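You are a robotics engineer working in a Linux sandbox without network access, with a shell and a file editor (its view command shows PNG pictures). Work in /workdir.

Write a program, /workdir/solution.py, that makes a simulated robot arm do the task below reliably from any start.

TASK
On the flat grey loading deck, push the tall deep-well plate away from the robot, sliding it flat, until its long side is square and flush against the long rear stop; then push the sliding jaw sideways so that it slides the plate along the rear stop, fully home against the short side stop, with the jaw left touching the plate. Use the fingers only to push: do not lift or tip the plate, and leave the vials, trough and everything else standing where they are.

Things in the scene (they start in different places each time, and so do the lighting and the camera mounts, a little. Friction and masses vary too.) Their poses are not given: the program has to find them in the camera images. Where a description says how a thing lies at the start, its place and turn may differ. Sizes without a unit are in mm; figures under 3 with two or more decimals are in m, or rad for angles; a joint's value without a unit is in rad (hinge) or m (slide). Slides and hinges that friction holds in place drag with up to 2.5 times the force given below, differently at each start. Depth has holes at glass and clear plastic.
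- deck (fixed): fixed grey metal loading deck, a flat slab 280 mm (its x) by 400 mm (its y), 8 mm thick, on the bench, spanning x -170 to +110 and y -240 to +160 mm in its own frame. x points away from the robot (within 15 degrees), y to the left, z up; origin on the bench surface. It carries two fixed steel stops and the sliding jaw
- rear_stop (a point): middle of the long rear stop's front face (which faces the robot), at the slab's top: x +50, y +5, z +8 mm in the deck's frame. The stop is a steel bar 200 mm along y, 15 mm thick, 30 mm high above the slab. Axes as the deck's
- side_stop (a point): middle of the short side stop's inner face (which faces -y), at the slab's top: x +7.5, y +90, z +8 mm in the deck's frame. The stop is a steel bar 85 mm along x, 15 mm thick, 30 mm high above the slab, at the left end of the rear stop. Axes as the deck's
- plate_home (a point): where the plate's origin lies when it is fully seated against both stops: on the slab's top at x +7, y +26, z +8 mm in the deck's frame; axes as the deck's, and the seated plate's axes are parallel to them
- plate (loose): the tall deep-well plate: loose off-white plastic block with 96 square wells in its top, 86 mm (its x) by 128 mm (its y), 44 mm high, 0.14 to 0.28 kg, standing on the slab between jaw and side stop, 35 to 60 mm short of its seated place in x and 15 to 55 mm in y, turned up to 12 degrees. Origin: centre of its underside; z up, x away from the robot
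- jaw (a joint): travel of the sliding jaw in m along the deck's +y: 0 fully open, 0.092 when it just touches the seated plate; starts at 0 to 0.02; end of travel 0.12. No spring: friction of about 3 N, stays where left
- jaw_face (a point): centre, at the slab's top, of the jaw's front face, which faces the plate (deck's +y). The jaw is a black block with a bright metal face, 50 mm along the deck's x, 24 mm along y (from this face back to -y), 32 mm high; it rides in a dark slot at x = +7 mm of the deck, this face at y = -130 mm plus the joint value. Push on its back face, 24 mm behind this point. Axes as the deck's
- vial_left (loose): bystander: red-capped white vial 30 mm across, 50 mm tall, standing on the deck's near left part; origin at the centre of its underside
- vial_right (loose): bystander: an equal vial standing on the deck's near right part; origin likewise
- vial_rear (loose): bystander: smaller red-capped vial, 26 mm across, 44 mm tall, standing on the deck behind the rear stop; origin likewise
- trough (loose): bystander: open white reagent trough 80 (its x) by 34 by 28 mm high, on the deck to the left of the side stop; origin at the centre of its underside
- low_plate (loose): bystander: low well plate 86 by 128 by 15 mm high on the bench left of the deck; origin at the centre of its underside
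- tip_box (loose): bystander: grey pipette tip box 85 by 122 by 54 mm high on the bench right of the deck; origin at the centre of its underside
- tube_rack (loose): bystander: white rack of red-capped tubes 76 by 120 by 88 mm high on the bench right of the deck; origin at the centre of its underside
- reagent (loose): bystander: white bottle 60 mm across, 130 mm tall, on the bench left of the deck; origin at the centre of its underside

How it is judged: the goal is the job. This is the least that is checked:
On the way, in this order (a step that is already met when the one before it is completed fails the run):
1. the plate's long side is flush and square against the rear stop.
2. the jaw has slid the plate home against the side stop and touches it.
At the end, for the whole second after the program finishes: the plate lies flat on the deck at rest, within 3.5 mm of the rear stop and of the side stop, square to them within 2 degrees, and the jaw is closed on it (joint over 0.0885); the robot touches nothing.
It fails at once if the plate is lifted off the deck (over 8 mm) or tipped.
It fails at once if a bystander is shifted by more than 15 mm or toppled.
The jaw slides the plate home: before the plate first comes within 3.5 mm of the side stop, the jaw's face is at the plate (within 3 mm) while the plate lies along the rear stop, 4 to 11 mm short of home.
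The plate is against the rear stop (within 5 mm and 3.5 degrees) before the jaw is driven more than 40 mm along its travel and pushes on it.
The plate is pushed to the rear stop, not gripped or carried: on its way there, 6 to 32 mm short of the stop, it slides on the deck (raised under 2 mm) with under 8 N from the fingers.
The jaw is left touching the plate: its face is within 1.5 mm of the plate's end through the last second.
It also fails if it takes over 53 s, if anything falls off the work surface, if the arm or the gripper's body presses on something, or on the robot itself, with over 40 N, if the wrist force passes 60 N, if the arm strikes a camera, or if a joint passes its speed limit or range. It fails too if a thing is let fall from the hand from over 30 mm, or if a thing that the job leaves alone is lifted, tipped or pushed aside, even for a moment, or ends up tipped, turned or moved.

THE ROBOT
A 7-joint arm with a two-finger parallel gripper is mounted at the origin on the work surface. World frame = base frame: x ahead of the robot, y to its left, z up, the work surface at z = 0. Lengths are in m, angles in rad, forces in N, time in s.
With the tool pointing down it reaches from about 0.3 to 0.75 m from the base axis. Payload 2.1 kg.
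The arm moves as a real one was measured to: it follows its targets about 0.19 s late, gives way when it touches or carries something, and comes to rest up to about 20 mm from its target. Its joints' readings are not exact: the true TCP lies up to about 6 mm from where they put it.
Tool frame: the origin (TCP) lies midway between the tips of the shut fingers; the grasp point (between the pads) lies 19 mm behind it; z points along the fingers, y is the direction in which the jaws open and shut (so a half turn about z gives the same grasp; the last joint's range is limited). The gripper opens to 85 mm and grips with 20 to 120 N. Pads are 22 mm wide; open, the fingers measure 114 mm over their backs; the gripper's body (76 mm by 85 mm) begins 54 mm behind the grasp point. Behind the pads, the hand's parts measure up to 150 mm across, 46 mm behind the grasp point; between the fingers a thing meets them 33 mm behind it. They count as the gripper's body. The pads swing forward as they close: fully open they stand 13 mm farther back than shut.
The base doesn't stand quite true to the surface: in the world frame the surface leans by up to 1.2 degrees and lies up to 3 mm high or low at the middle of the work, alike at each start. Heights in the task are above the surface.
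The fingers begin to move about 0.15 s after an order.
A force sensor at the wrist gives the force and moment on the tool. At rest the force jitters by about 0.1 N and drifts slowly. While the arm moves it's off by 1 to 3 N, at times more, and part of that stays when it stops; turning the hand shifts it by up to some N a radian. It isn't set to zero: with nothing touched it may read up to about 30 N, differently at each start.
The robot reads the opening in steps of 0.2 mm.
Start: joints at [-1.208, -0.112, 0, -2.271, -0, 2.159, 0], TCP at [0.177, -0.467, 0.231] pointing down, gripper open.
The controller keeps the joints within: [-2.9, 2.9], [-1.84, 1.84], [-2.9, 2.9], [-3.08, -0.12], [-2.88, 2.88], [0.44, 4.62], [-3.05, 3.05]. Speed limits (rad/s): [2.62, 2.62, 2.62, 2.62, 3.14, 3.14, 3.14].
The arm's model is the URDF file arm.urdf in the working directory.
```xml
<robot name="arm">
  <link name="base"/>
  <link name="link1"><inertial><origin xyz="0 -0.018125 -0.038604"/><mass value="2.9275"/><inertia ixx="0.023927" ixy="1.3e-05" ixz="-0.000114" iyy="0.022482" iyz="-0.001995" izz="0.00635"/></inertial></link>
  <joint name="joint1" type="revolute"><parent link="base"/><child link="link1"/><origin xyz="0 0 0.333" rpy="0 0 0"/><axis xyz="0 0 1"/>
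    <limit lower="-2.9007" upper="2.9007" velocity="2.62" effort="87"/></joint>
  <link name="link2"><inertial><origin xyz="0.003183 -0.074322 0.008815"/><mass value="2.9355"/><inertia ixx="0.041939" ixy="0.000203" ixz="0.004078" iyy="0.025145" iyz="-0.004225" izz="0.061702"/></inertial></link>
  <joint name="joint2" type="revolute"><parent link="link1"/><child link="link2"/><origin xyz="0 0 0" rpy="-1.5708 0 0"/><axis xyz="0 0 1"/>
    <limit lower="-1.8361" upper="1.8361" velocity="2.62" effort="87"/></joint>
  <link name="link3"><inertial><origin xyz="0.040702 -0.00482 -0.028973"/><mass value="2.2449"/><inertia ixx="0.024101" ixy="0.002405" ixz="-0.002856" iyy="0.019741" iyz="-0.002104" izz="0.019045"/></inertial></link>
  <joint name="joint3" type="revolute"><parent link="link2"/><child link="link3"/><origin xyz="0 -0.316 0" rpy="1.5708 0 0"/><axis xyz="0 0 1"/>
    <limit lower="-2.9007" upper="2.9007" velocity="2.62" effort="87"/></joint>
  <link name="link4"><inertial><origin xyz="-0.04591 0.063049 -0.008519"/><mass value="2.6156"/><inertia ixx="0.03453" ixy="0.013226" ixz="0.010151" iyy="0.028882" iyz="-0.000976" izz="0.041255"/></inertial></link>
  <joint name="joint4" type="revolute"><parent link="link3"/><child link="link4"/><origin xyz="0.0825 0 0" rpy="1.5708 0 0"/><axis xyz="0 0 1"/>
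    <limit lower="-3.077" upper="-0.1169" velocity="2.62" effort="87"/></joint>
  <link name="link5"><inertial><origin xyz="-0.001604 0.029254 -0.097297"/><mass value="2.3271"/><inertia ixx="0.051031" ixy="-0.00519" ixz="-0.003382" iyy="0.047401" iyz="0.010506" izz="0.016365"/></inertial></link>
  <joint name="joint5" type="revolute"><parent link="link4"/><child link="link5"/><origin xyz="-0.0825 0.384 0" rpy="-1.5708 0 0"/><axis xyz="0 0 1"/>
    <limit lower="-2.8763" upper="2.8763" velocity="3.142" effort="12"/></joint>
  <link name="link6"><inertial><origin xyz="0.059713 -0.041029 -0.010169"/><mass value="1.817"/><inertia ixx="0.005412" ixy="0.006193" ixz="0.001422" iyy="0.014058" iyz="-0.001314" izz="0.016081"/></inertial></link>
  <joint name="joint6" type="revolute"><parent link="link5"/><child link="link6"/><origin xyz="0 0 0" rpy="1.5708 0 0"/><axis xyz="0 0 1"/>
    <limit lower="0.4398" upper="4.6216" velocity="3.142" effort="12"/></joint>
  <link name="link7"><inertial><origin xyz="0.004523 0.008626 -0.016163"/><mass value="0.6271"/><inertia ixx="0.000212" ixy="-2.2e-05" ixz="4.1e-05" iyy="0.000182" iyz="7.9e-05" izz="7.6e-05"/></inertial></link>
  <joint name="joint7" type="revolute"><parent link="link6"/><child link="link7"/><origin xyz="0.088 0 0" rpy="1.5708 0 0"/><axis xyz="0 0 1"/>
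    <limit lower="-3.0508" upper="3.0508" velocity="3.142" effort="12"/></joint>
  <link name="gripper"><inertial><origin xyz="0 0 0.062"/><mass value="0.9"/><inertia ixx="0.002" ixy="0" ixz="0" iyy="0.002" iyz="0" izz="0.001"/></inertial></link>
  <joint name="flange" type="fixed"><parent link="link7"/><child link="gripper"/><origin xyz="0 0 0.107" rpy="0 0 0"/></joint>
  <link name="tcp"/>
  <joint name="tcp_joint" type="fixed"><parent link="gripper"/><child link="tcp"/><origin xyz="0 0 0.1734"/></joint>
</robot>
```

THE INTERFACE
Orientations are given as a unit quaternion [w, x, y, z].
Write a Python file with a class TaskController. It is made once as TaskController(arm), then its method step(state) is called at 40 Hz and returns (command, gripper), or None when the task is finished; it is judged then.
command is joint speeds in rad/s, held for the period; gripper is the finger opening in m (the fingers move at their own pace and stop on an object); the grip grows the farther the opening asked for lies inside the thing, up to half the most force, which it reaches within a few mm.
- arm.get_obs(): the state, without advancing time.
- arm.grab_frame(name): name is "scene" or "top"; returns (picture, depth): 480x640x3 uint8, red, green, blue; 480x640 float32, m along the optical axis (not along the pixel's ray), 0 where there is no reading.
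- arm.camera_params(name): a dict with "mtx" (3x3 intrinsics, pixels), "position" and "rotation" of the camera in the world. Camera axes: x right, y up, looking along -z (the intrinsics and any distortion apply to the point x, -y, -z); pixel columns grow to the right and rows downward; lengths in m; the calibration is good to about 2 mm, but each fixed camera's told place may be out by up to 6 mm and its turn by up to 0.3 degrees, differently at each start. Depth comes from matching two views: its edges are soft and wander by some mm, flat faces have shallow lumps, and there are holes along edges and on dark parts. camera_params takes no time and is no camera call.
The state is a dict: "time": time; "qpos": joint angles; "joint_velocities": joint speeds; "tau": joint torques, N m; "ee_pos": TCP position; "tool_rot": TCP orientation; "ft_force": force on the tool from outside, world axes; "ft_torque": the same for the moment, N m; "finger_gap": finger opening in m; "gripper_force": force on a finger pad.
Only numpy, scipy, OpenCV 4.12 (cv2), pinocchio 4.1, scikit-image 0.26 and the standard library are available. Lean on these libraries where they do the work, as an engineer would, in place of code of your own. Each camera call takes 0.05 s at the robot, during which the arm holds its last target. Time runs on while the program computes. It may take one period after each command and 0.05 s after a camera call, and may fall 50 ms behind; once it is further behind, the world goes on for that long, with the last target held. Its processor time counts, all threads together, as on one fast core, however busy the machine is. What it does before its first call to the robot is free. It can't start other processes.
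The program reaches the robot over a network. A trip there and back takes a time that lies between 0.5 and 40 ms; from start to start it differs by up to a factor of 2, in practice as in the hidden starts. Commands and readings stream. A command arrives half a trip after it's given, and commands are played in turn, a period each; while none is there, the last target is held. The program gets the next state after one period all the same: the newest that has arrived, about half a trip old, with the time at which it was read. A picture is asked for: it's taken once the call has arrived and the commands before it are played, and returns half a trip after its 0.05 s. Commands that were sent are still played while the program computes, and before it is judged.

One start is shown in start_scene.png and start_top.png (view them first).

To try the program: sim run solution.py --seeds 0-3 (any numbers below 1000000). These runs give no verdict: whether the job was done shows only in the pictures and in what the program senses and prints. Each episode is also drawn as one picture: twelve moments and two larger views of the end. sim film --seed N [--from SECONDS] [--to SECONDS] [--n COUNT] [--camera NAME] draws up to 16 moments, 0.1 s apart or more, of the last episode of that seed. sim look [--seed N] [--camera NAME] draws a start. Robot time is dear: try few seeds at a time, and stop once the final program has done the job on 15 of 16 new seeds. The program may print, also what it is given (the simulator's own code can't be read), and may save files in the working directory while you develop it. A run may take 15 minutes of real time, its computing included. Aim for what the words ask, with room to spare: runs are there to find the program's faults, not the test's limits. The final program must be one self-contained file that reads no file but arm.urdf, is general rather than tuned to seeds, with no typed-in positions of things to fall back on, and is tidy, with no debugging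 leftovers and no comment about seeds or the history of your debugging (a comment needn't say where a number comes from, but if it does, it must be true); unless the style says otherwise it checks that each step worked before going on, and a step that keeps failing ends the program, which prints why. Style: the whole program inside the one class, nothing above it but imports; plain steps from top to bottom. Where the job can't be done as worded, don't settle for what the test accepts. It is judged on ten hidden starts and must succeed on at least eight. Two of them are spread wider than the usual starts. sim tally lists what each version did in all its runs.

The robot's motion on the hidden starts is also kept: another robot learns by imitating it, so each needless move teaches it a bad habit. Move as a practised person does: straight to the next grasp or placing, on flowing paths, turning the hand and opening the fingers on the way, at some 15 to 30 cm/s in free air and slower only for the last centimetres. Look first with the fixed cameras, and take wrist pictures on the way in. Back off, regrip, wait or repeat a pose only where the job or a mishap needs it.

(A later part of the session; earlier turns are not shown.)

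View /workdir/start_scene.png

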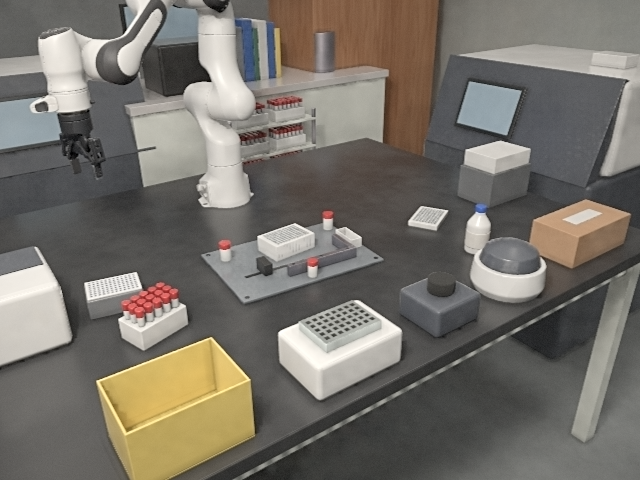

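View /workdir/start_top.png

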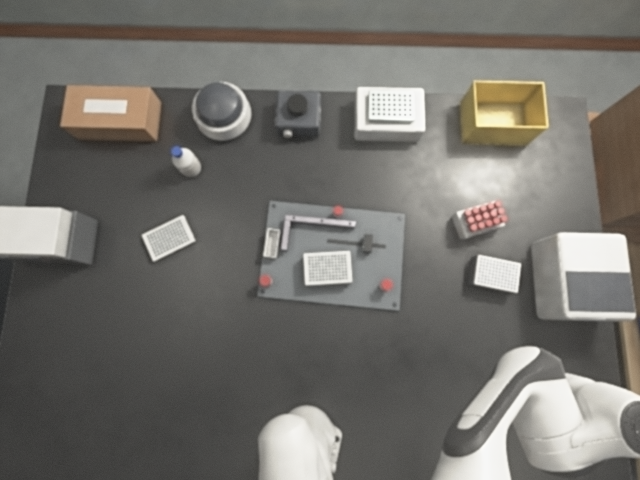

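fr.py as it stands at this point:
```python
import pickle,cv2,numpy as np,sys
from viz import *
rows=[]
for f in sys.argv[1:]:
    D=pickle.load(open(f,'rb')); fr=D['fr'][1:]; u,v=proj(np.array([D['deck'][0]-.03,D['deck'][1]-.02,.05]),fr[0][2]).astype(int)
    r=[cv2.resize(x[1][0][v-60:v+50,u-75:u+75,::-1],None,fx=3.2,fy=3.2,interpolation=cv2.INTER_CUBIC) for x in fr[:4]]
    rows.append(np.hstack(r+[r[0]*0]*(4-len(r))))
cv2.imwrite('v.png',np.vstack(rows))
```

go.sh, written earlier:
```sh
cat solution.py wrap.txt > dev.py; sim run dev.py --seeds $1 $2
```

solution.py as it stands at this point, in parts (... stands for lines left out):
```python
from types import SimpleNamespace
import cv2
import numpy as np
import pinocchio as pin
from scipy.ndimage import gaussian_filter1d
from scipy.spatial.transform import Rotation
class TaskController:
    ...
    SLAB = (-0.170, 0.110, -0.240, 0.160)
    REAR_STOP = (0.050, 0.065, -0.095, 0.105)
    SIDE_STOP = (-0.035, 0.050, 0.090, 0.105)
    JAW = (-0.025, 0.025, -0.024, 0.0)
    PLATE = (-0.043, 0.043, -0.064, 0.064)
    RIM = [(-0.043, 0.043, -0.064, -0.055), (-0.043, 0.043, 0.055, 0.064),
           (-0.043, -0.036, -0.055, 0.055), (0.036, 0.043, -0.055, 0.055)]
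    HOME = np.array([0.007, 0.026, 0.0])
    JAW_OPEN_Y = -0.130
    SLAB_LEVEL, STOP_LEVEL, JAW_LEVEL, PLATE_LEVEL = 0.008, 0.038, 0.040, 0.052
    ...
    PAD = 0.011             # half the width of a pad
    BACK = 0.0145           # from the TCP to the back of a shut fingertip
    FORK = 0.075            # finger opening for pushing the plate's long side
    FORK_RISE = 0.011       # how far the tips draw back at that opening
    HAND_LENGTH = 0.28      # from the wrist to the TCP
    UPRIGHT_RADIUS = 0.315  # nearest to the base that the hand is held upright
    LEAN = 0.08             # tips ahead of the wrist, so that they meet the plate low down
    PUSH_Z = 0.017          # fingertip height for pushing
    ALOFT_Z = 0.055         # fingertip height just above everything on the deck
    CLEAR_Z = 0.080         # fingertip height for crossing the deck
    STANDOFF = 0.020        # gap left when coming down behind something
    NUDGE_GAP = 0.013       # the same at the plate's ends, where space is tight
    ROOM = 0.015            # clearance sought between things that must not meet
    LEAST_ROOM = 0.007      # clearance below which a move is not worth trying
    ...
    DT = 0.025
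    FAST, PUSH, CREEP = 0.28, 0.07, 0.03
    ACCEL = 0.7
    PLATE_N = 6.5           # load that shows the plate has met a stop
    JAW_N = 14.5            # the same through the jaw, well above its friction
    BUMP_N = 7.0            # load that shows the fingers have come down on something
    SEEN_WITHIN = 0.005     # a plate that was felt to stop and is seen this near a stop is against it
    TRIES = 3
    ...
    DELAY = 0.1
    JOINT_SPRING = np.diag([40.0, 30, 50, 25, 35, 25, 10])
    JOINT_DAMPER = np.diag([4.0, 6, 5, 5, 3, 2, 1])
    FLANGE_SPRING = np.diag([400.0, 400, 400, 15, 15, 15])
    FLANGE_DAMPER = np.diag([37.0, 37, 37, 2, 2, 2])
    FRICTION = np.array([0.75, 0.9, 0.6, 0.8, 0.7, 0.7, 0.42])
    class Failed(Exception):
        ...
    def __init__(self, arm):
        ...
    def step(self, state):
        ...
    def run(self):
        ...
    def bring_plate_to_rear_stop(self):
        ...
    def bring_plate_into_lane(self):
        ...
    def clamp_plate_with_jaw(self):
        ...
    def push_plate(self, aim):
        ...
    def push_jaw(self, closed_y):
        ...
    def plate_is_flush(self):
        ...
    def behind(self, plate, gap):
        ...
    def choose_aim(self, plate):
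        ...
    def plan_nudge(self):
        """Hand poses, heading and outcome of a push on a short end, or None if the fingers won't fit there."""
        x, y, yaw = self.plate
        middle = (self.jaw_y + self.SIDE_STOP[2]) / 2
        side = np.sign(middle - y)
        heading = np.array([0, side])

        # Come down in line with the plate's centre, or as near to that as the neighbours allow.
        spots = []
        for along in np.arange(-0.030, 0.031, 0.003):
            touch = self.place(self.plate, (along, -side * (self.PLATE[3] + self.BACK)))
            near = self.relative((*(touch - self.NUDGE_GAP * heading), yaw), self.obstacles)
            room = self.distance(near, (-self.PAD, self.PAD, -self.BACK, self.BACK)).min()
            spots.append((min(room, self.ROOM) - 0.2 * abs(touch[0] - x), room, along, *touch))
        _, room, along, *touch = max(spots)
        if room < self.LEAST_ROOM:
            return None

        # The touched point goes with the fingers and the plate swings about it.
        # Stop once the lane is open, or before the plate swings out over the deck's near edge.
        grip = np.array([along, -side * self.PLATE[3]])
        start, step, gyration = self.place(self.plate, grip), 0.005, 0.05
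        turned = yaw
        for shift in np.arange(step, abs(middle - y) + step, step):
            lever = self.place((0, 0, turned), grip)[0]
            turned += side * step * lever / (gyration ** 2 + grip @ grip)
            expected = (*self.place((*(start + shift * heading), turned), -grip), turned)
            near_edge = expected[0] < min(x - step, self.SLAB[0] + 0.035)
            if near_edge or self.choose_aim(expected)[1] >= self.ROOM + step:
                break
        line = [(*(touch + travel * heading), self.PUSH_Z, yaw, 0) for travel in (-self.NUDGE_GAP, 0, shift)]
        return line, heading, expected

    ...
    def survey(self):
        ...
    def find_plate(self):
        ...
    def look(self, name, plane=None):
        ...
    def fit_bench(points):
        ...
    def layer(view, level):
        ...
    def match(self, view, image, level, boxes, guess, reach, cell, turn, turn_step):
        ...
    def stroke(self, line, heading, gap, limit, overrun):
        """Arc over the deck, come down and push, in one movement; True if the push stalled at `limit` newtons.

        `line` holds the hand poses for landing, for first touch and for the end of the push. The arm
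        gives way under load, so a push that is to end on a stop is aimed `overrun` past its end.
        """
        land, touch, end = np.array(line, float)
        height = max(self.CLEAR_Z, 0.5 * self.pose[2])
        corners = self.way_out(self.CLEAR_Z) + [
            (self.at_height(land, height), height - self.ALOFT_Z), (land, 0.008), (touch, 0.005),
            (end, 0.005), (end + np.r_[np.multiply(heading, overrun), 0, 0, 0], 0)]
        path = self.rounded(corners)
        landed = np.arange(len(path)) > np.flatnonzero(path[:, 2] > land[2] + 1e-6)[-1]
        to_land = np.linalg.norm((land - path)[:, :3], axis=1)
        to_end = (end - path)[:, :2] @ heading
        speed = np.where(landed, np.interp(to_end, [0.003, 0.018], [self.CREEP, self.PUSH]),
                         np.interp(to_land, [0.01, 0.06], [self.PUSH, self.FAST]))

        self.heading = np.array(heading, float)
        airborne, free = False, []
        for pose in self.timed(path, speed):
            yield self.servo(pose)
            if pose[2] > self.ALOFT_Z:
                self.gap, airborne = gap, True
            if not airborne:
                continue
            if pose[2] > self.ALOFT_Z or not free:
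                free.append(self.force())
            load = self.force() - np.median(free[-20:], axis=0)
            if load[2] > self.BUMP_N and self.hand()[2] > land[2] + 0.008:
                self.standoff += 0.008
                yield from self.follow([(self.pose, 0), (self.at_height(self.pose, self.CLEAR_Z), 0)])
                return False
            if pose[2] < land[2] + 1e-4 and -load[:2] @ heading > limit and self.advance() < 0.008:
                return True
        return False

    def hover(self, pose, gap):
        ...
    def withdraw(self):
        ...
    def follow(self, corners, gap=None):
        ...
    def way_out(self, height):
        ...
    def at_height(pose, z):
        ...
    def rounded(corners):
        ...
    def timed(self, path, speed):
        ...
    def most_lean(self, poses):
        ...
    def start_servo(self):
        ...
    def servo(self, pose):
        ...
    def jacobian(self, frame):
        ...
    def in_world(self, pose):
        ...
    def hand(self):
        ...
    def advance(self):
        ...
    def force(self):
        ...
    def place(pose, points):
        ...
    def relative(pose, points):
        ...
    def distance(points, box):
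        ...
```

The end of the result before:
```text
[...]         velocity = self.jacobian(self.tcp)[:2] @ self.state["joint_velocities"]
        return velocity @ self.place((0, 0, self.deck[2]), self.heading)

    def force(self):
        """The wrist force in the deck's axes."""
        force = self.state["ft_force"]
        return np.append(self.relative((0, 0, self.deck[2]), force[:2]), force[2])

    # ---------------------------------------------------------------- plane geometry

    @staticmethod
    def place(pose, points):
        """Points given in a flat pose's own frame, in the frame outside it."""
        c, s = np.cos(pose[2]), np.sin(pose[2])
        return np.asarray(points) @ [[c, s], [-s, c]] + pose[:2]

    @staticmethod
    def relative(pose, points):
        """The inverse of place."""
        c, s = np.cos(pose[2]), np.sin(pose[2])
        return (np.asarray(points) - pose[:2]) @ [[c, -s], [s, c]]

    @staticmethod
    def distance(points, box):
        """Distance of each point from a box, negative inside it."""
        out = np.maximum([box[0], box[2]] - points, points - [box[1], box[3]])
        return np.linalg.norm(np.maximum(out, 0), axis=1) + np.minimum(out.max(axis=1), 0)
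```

```bash
cd /workdir; sed -i 's/np.arange(-0.030, 0.031, 0.003)/np.arange(-0.039, 0.040, 0.003)/; s/ALOFT_Z or not free:/ALOFT_Z:/' solution.py; sh go.sh 151,148,141,126 | tee o.txt; python fr.py $(awk '/^ *log/{print $2}' o.txt); sim film --seed 141 --from 2.2 --to 8.2 --n 16
```

View /workdir/v.png

```text
seed 151: ran (12.66 s, 0.13 s of it while the program computed)
  peaks (forces smoothed over 0.04 s; joint_speed as a share of its limit): {'wrist_N': 16.25, 'joint_speed': 0.31}
  printed:
    deck [492.1 -13.4   5.8] plate [-75.  -17.   -1.5] jaw -120 z 11.9 aim,room [-15.9  37.9]
      stroke True end err [ 3.8 -1.2 -0.7] air F 4.2 air Fz 1.3 push F med 0.8 max 7.2
    t 5.2 seen [  6.3 -16.5  -1.5] aim,room [-15.4  37.4]
      stroke True end err [  1.8 -15.1  -2.8] air F 2.3 air Fz 1.0 push F med 3.5 max 14.9
    t 11.2 seen [ 6.  25.2  0. ] aim,room [25.2 -3.2]
    Done: the plate is home and the jaw is closed on it.
    log data/run_6509240068.pkl
seed 148: ran (17.81 s, 0.14 s of it while the program computed)
  peaks (forces smoothed over 0.04 s; joint_speed as a share of its limit): {'wrist_N': 16.49, 'joint_speed': 0.44}
  printed:
    deck [666.2 -52.3   4.8] plate [-111.   -78.7    4.5] jaw -116 z 8.2 aim,room [-46.7  -9. ]
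    nudge [[-84.0, -168.0], [-84.0, -155.0], [-84.0, -85.0]] expect [-130.4  -21.    24.1] room 16.2
      stroke False end err [ 2.6 -1.3 -2.2] air F 4.3 air Fz -0.3 push F med 0.7 max 2.2
    t 6.4 seen [-128.5  -17.8   22. ] aim,room [-33.9  18.1]
      stroke True end err [ 2.4 -0.2  1.1] air F 2.7 air Fz 2.5 push F med 0.7 max 6.8
    t 10.1 seen [  6.2 -35.9  -1. ] aim,room [-35.1  15.7]
      stroke True end err [  2.5 -10.4  -2.3] air F 4.1 air Fz 1.5 push F med 6.8 max 14.6
    t 16.4 seen [ 5.1 25.3 -0. ] aim,room [25.3 -3.3]
    Done: the plate is home and the jaw is closed on it.
    log data/run_6516281240.pkl
seed 141: ran (17.41 s, 0.14 s of it while the program computed)
  peaks (forces smoothed over 0.04 s; joint_speed as a share of its limit): {'wrist_N': 16.5, 'joint_speed': 0.38}
  printed:
    deck [ 6.448e+02 -2.000e-01 -9.000e+00] plate [-102.  -73.    2.] jaw -118 z 7.8 aim,room [-41.8  -3.9]
    nudge [[-66.0, -163.0], [-66.0, -150.0], [-66.0, -95.0]] expect [-119.4  -31.6   19.6] room 17.1
      stroke False end err [ 2.7 -0.3 -2.4] air F 5.3 air Fz 1.3 push F med 1.1 max 3.0
    t 6.2 seen [-117.   -31.4   18.5] aim,room [-39.  15.]
      stroke True end err [3.9 2.5 1.2] air F 3.3 air Fz 2.2 push F med 1.0 max 5.8
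    t 9.8 seen [  8.7 -34.7   0. ] aim,room [-34.7  19.3]
      stroke True end err [ 2.2 -8.8 -1.6] air F 3.2 air Fz 1.0 push F med 4.6 max 15.1
    t 16.0 seen [ 9.5 26.2  0. ] aim,room [26.2 -4.2]
    Done: the plate is home and the jaw is closed on it.
    log data/run_6515406282.pkl
seed 126: ran (17.15 s, 0.16 s of it while the program computed)
  peaks (forces smoothed over 0.04 s; joint_speed as a share of its limit): {'wrist_N': 15.63, 'joint_speed': 0.36}
  printed:
    deck [556.5  94.6  13.5] plate [-87.1 -92.3  -4. ] jaw -120 z 14.0 aim,room [-89.3  -9.9]
    nudge [[-75.0, -185.0], [-75.0, -172.0], [-75.0, -107.0]] expect [-97.9 -30.5   5.7] room 17.1
      stroke False end err [ 1.6 -0.8 -2.3] air F 3.7 air Fz 0.6 push F med 0.5 max 1.8
    t 6.4 seen [-98.4 -30.1   5.5] aim,room [-34.2  21.8]
      stroke True end err [-0.  -1.3  0.1] air F 2.4 air Fz 1.8 push F med 0.8 max 6.8
    t 9.6 seen [  8. -35.  -1.] aim,room [-34.3  20.6]
      stroke True end err [  1.6 -11.6  -2.7] air F 3.1 air Fz 1.7 push F med 6.7 max 14.5
    t 15.7 seen [ 9.2 25.1  0. ] aim,room [25.1 -3.1]
    Done: the plate is home and the jaw is closed on it.
    log data/run_6515415827.pkl
seed 126 drawn, picture: /workdir/pics/film_30_126.png
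seed 141 drawn, picture: /workdir/pics/film_30_141.png
seed 148 drawn, picture: /workdir/pics/film_30_148.png
seed 151 drawn, picture: /workdir/pics/film_30_151.png
4 run
picture: /workdir/pics/part_0_141.png
```

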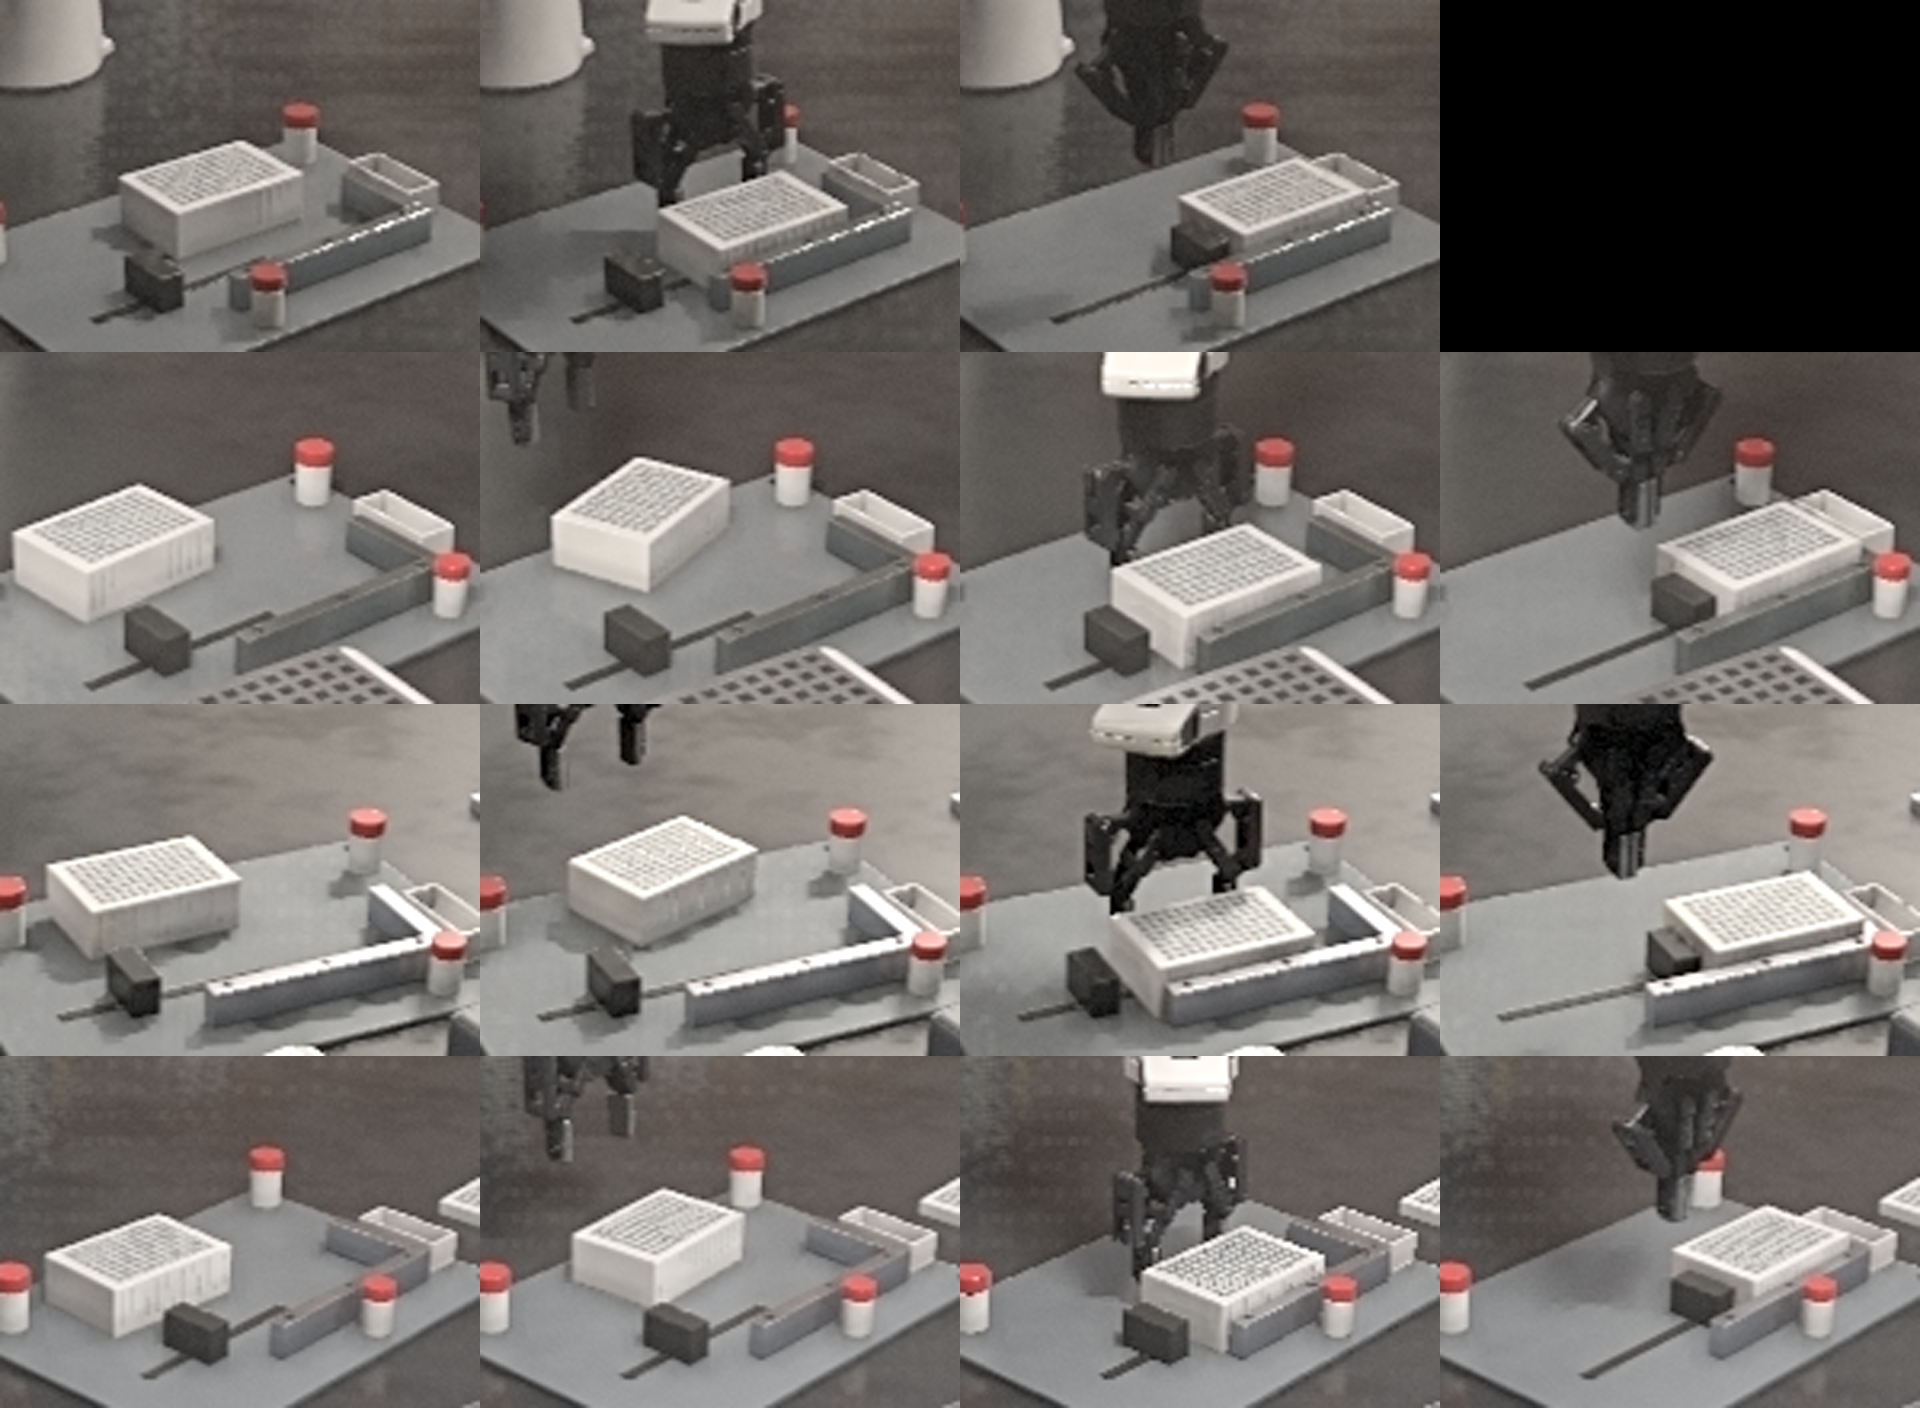

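```bash
cd /workdir; cat > vials.py <<'E'
import pickle,glob,numpy as np,cv2
def caps(im):
    f=im.astype('f4'); m=((f[...,0]-f[...,1]>45)&(abs(f[...,1]-f[...,2])<22)).astype('u1'); m[:165]=0
    n,l,s,c=cv2.connectedComponentsWithStats(m); return [(c[i],s[i,4]) for i in range(1,n) if s[i,4]>30]
if __name__=='__main__':
  for f in sorted(glob.glob('data/run_6*')):
    fr=pickle.load(open(f,'rb'))['fr']; a=caps(fr[1][1][0]); later=[c for x in fr[2:] for c in caps(x[1][0])]; last=caps(fr[-1][1][0])
    print(f[-14:],[ '%.1f'%min(np.linalg.norm(c-d) for d,_ in last) for c,s in a if 180<c[0]<520])
E
python vials.py
```

View /workdir/pics/part_0_141.png

```text
6227731277.pkl ['0.2', '0.1', '0.1']
6229571455.pkl ['0.1', '0.1', '0.1']
6232766619.pkl ['0.1', '0.2', '0.1']
6232783770.pkl ['0.1', '0.3', '0.2']
6345777027.pkl ['0.1', '0.1', '0.1']
6347453728.pkl ['0.1', '0.5', '0.0']
6349093489.pkl ['0.2', '0.2']
6351318789.pkl ['0.3', '0.0', '0.3']
6365154598.pkl ['0.7', '0.1', '0.3']
6509240068.pkl ['0.2', '0.2', '0.2']
6515406282.pkl ['0.2', '0.1', '0.1']
6515415827.pkl ['2.4', '0.0', '0.3']
6516281240.pkl ['0.4', '0.1', '0.0']
```

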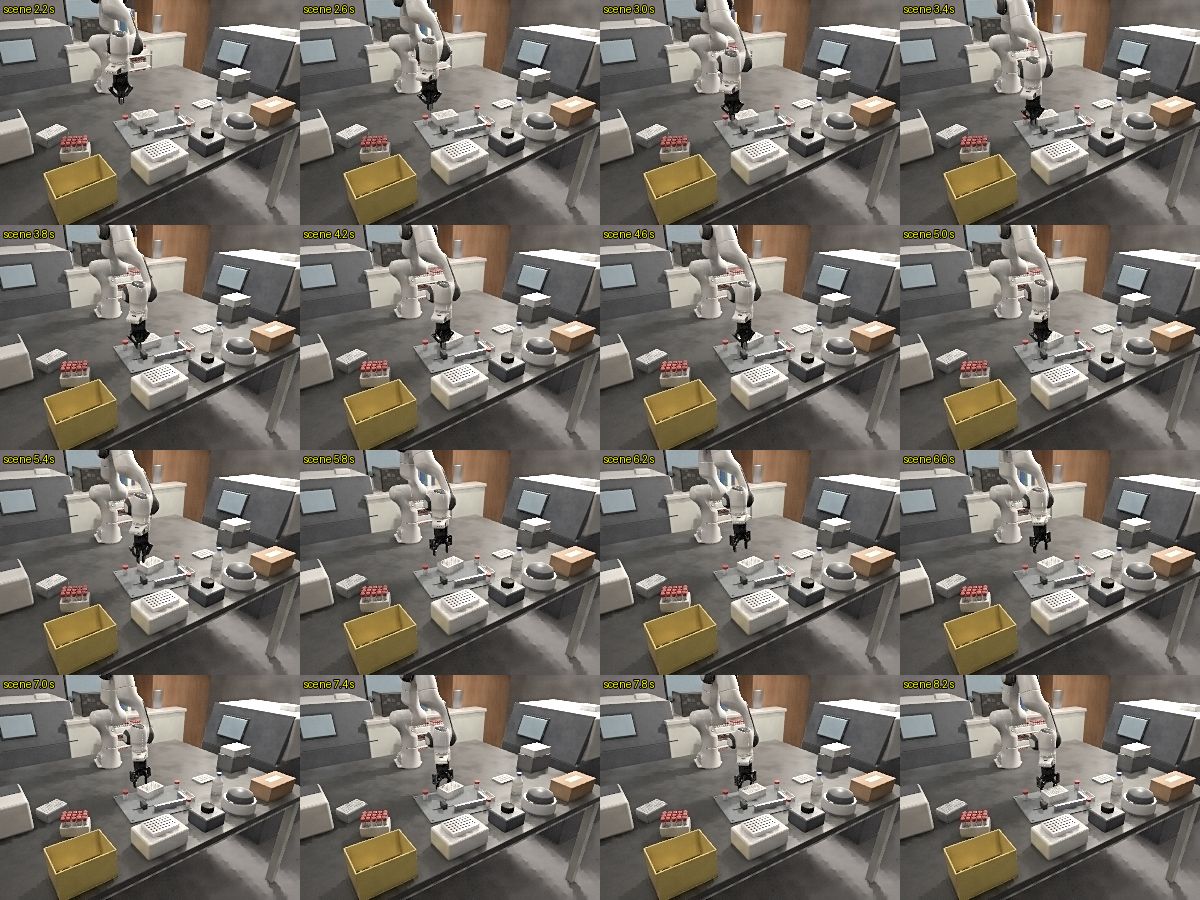

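```bash
cd /workdir; sim run solution.py --seeds 5000-5007 | tee f1.txt
```

```text
seed 5000: ran (12.57 s, 0.08 s of it while the program computed)
  peaks (forces smoothed over 0.04 s; joint_speed as a share of its limit): {'wrist_N': 16.69, 'joint_speed': 0.27}
  printed:
    Done: the plate is home and the jaw is closed on it.
seed 5001: ran (13.17 s, 0.1 s of it while the program computed)
  peaks (forces smoothed over 0.04 s; joint_speed as a share of its limit): {'wrist_N': 15.3, 'joint_speed': 0.33}
  printed:
    Done: the plate is home and the jaw is closed on it.
seed 5002: ran (12.85 s, 0.08 s of it while the program computed)
  peaks (forces smoothed over 0.04 s; joint_speed as a share of its limit): {'wrist_N': 16.61, 'joint_speed': 0.31}
  printed:
    Done: the plate is home and the jaw is closed on it.
seed 5003: ran (13.27 s, 0.09 s of it while the program computed)
  peaks (forces smoothed over 0.04 s; joint_speed as a share of its limit): {'wrist_N': 15.5, 'joint_speed': 0.27}
  printed:
    Done: the plate is home and the jaw is closed on it.
seed 5004: ran (13.33 s, 0.1 s of it while the program computed)
  peaks (forces smoothed over 0.04 s; joint_speed as a share of its limit): {'wrist_N': 15.92, 'joint_speed': 0.32}
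  printed:
    Done: the plate is home and the jaw is closed on it.
seed 5005: ran (12.84 s, 0.07 s of it while the program computed)
  peaks (forces smoothed over 0.04 s; joint_speed as a share of its limit): {'wrist_N': 16.12, 'joint_speed': 0.33}
  printed:
    Done: the plate is home and the jaw is closed on it.
seed 5006: ran (12.46 s, 0.09 s of it while the program computed)
  peaks (forces smoothed over 0.04 s; joint_speed as a share of its limit): {'wrist_N': 17.09, 'joint_speed': 0.27}
  printed:
    Done: the plate is home and the jaw is closed on it.
seed 5007: ran (13.31 s, 0.08 s of it while the program computed)
  peaks (forces smoothed over 0.04 s; joint_speed as a share of its limit): {'wrist_N': 15.85, 'joint_speed': 0.36}
  printed:
    Done: the plate is home and the jaw is closed on it.
seed 5000 drawn, picture: /workdir/pics/film_38_5000.png
seed 5001 drawn, picture: /workdir/pics/film_38_5001.png
seed 5002 drawn, picture: /workdir/pics/film_38_5002.png
seed 5003 drawn, picture: /workdir/pics/film_38_5003.png
seed 5004 drawn, picture: /workdir/pics/film_38_5004.png
seed 5005 drawn, picture: /workdir/pics/film_38_5005.png
seed 5006 drawn, picture: /workdir/pics/film_38_5006.png
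seed 5007 drawn, picture: /workdir/pics/film_38_5007.png
8 run
```

```bash
cd /workdir; sim run solution.py --seeds 5008-5015 | tee f2.txt | grep -v drawn; cat > ends.py <<'E'
import cv2,numpy as np,glob,subprocess
T=[]
for s in range(5000,5016):
    end=cv2.imread(glob.glob('pics/film_*_%d.png'%s)[0])[675:,600:]
    f=subprocess.run(['sim','look','--seed',str(s),'--camera','scene'],capture_output=True,text=True).stdout.split()[-1]
    st=cv2.resize(cv2.imread(f),(600,450),interpolation=cv2.INTER_AREA)
    p=[cv2.resize(x[165:305,170:420],None,fx=2,fy=2,interpolation=cv2.INTER_CUBIC) for x in(st,end)]
    cv2.putText(p[0],str(s),(4,20),0,.7,(0,255,255),2); T.append(np.hstack(p))
cv2.imwrite('v.png',np.vstack([np.hstack(T[i:i+2]) for i in range(0,8,2)])); cv2.imwrite('v2.png',np.vstack([np.hstack(T[i:i+2]) for i in range(8,16,2)]))
E
python ends.py; sim tally
```

View /workdir/v.png

View /workdir/v2.png

```text
seed 5008: ran (12.91 s, 0.07 s of it while the program computed)
  peaks (forces smoothed over 0.04 s; joint_speed as a share of its limit): {'wrist_N': 15.26, 'joint_speed': 0.37}
  printed:
    Done: the plate is home and the jaw is closed on it.
seed 5009: ran (12.82 s, 0.1 s of it while the program computed)
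  peaks (forces smoothed over 0.04 s; joint_speed as a share of its limit): {'wrist_N': 15.56, 'joint_speed': 0.27}
  printed:
    Done: the plate is home and the jaw is closed on it.
seed 5010: ran (12.87 s, 0.09 s of it while the program computed)
  peaks (forces smoothed over 0.04 s; joint_speed as a share of its limit): {'wrist_N': 16.2, 'joint_speed': 0.28}
  printed:
    Done: the plate is home and the jaw is closed on it.
seed 5011: ran (12.72 s, 0.07 s of it while the program computed)
  peaks (forces smoothed over 0.04 s; joint_speed as a share of its limit): {'wrist_N': 15.36, 'joint_speed': 0.26}
  printed:
    Done: the plate is home and the jaw is closed on it.
seed 5012: ran (12.67 s, 0.07 s of it while the program computed)
  peaks (forces smoothed over 0.04 s; joint_speed as a share of its limit): {'wrist_N': 17.35, 'joint_speed': 0.27}
  printed:
    Done: the plate is home and the jaw is closed on it.
seed 5013: ran (12.89 s, 0.08 s of it while the program computed)
  peaks (forces smoothed over 0.04 s; joint_speed as a share of its limit): {'wrist_N': 15.5, 'joint_speed': 0.29}
  printed:
    Done: the plate is home and the jaw is closed on it.
seed 5014: ran (13.3 s, 0.07 s of it while the program computed)
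  peaks (forces smoothed over 0.04 s; joint_speed as a share of its limit): {'wrist_N': 16.08, 'joint_speed': 0.29}
  printed:
    Done: the plate is home and the jaw is closed on it.
seed 5015: ran (13.47 s, 0.08 s of it while the program computed)
  peaks (forces smoothed over 0.04 s; joint_speed as a share of its limit): {'wrist_N': 15.71, 'joint_speed': 0.28}
  printed:
    Done: the plate is home and the jaw is closed on it.
8 run
version 1, cap.py: 6 runs, on seeds 0-5; peak wrist force 0 N, highest fall 0 mm, largest shift of a thing to be left alone 0 mm
version 2, cap.py: 8 runs, on seeds 6-13; peak wrist force 0 N, highest fall 0 mm, largest shift of a thing to be left alone 0 mm
version 3, dev.py: 1 runs, on seeds 0; peak wrist force 25 N, highest fall 13 mm, largest shift of a thing to be left alone 0 mm
version 4, dev.py: 2 runs, on seeds 0,133; peak wrist force 37 N, highest fall 0 mm, largest shift of a thing to be left alone 0 mm
version 5, dev.py: 4 runs, on seeds 130,133,143,169; peak wrist force 17 N, highest fall 0 mm, largest shift of a thing to be left alone 0 mm
version 6, dev.py: 5 runs, on seeds 112,114,153,157,171; peak wrist force 16 N, highest fall 0 mm, largest shift of a thing to be left alone 0 mm
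version 7, dev.py: 4 runs, on seeds 126,141,148,151; peak wrist force 16 N, highest fall 0 mm, largest shift of a thing to be left alone 0 mm
version 8, solution.py as it stands: 16 runs, on seeds 5000-5015; peak wrist force 17 N, highest fall 0 mm, largest shift of a thing to be left alone 0 mm
```

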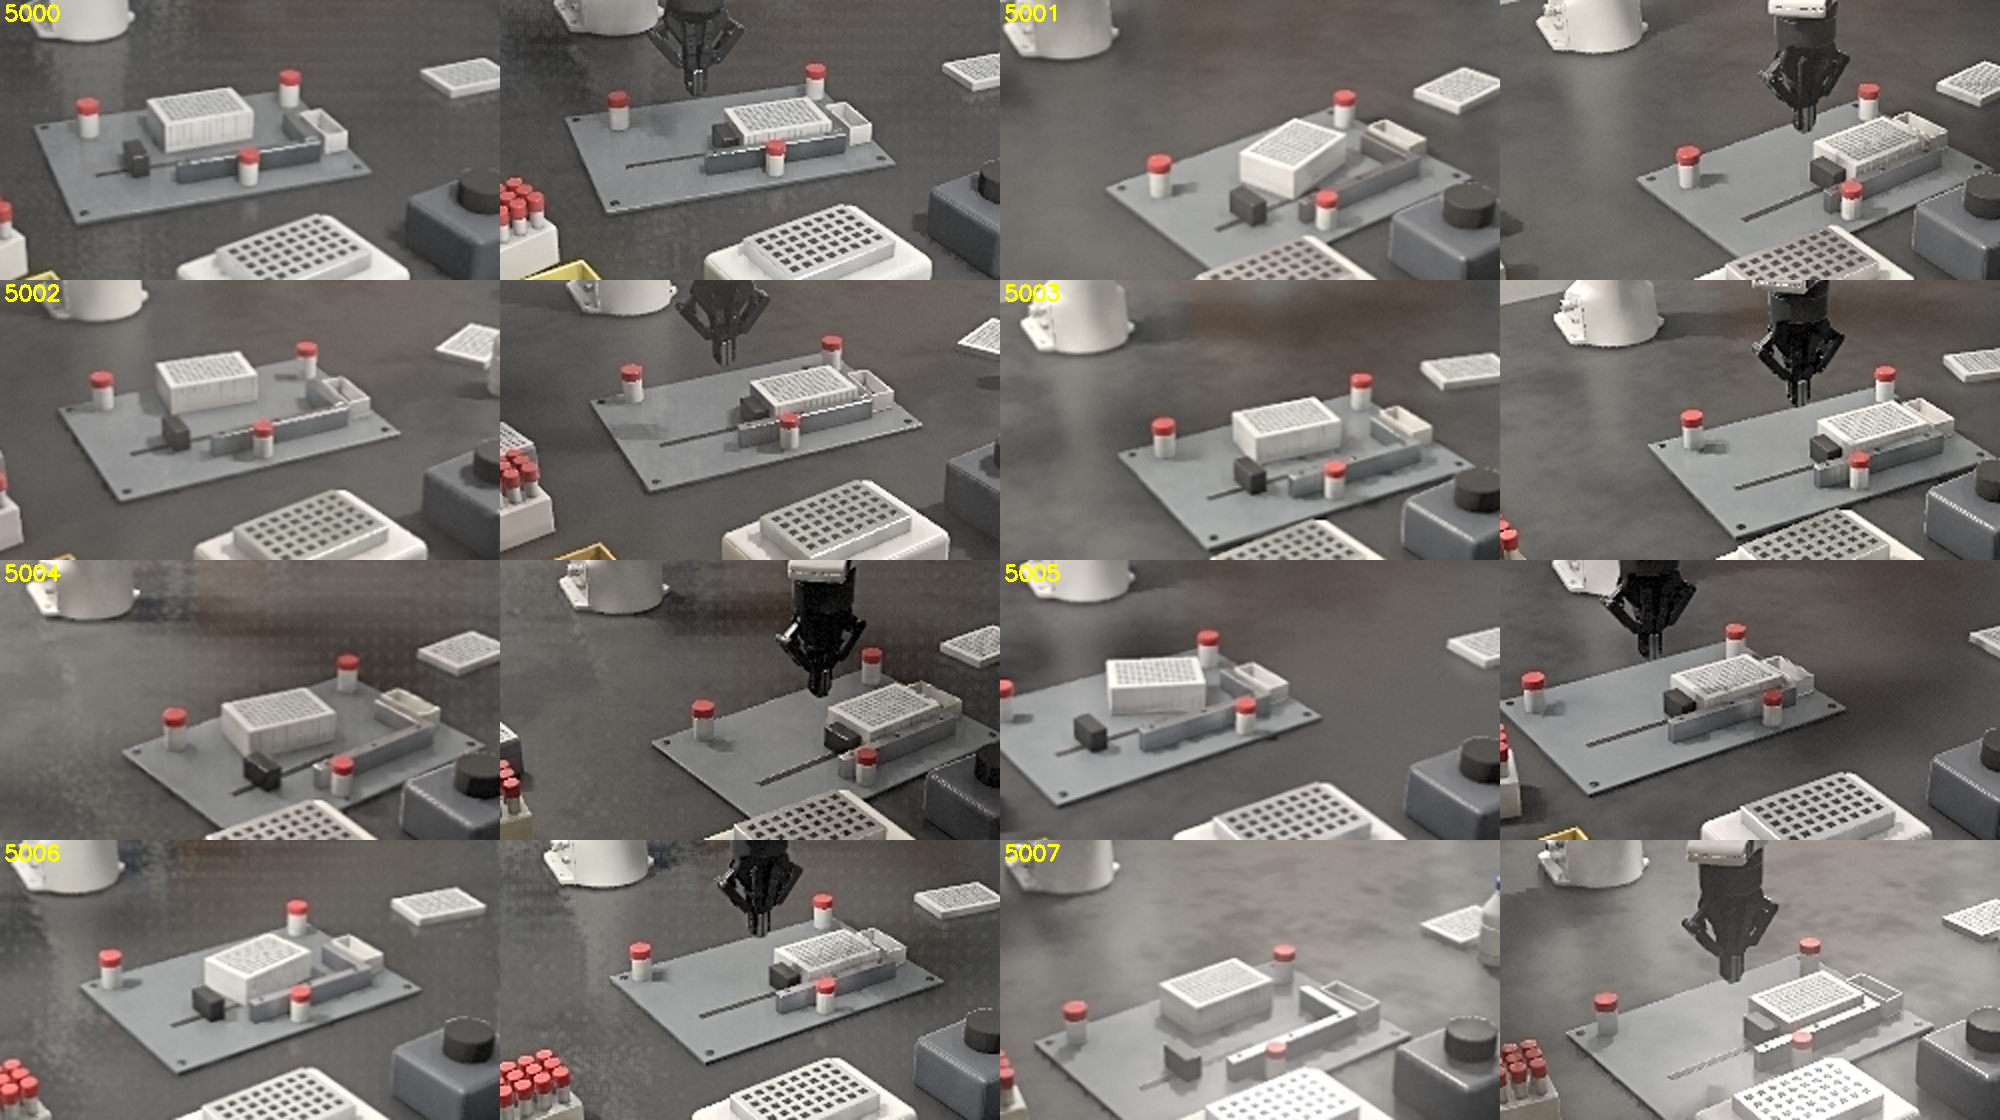

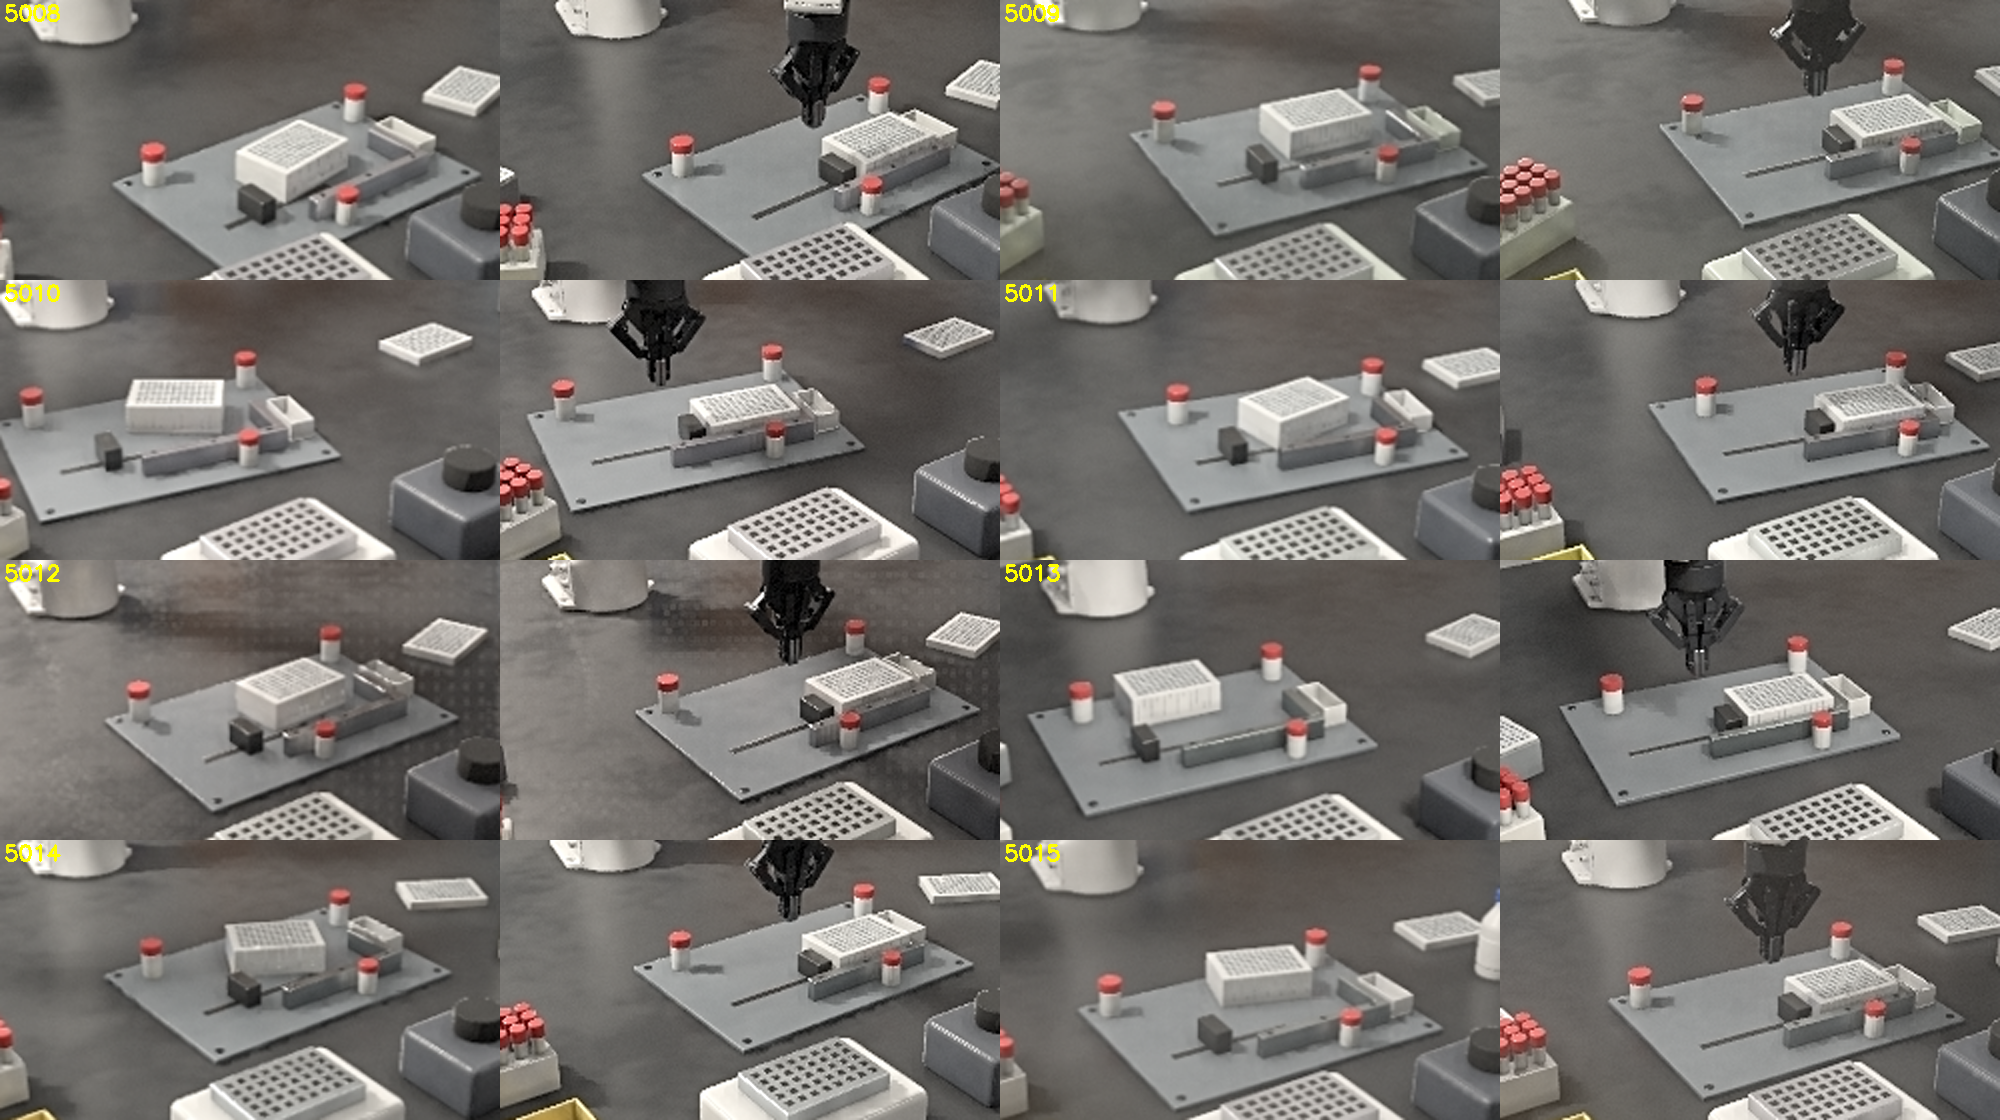

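```bash
cd /workdir; mkdir -p dev; for f in *; do case $f in solution.py|arm.urdf|start_*.png|pics|dev) ;; *) mv $f dev/;; esac; done; ls; grep -n "print(" solution.py; sim tally | tail -1
```

```text
arm.urdf
dev
pics
solution.py
start_scene.png
start_top.png
80:            print(f"Stopped: {reason}")
90:        print("Done: the plate is home and the jaw is closed on it.")
version 8, solution.py as it stands: 16 runs, on seeds 5000-5015; peak wrist force 17 N, highest fall 0 mm, largest shift of a thing to be left alone 0 mm
```

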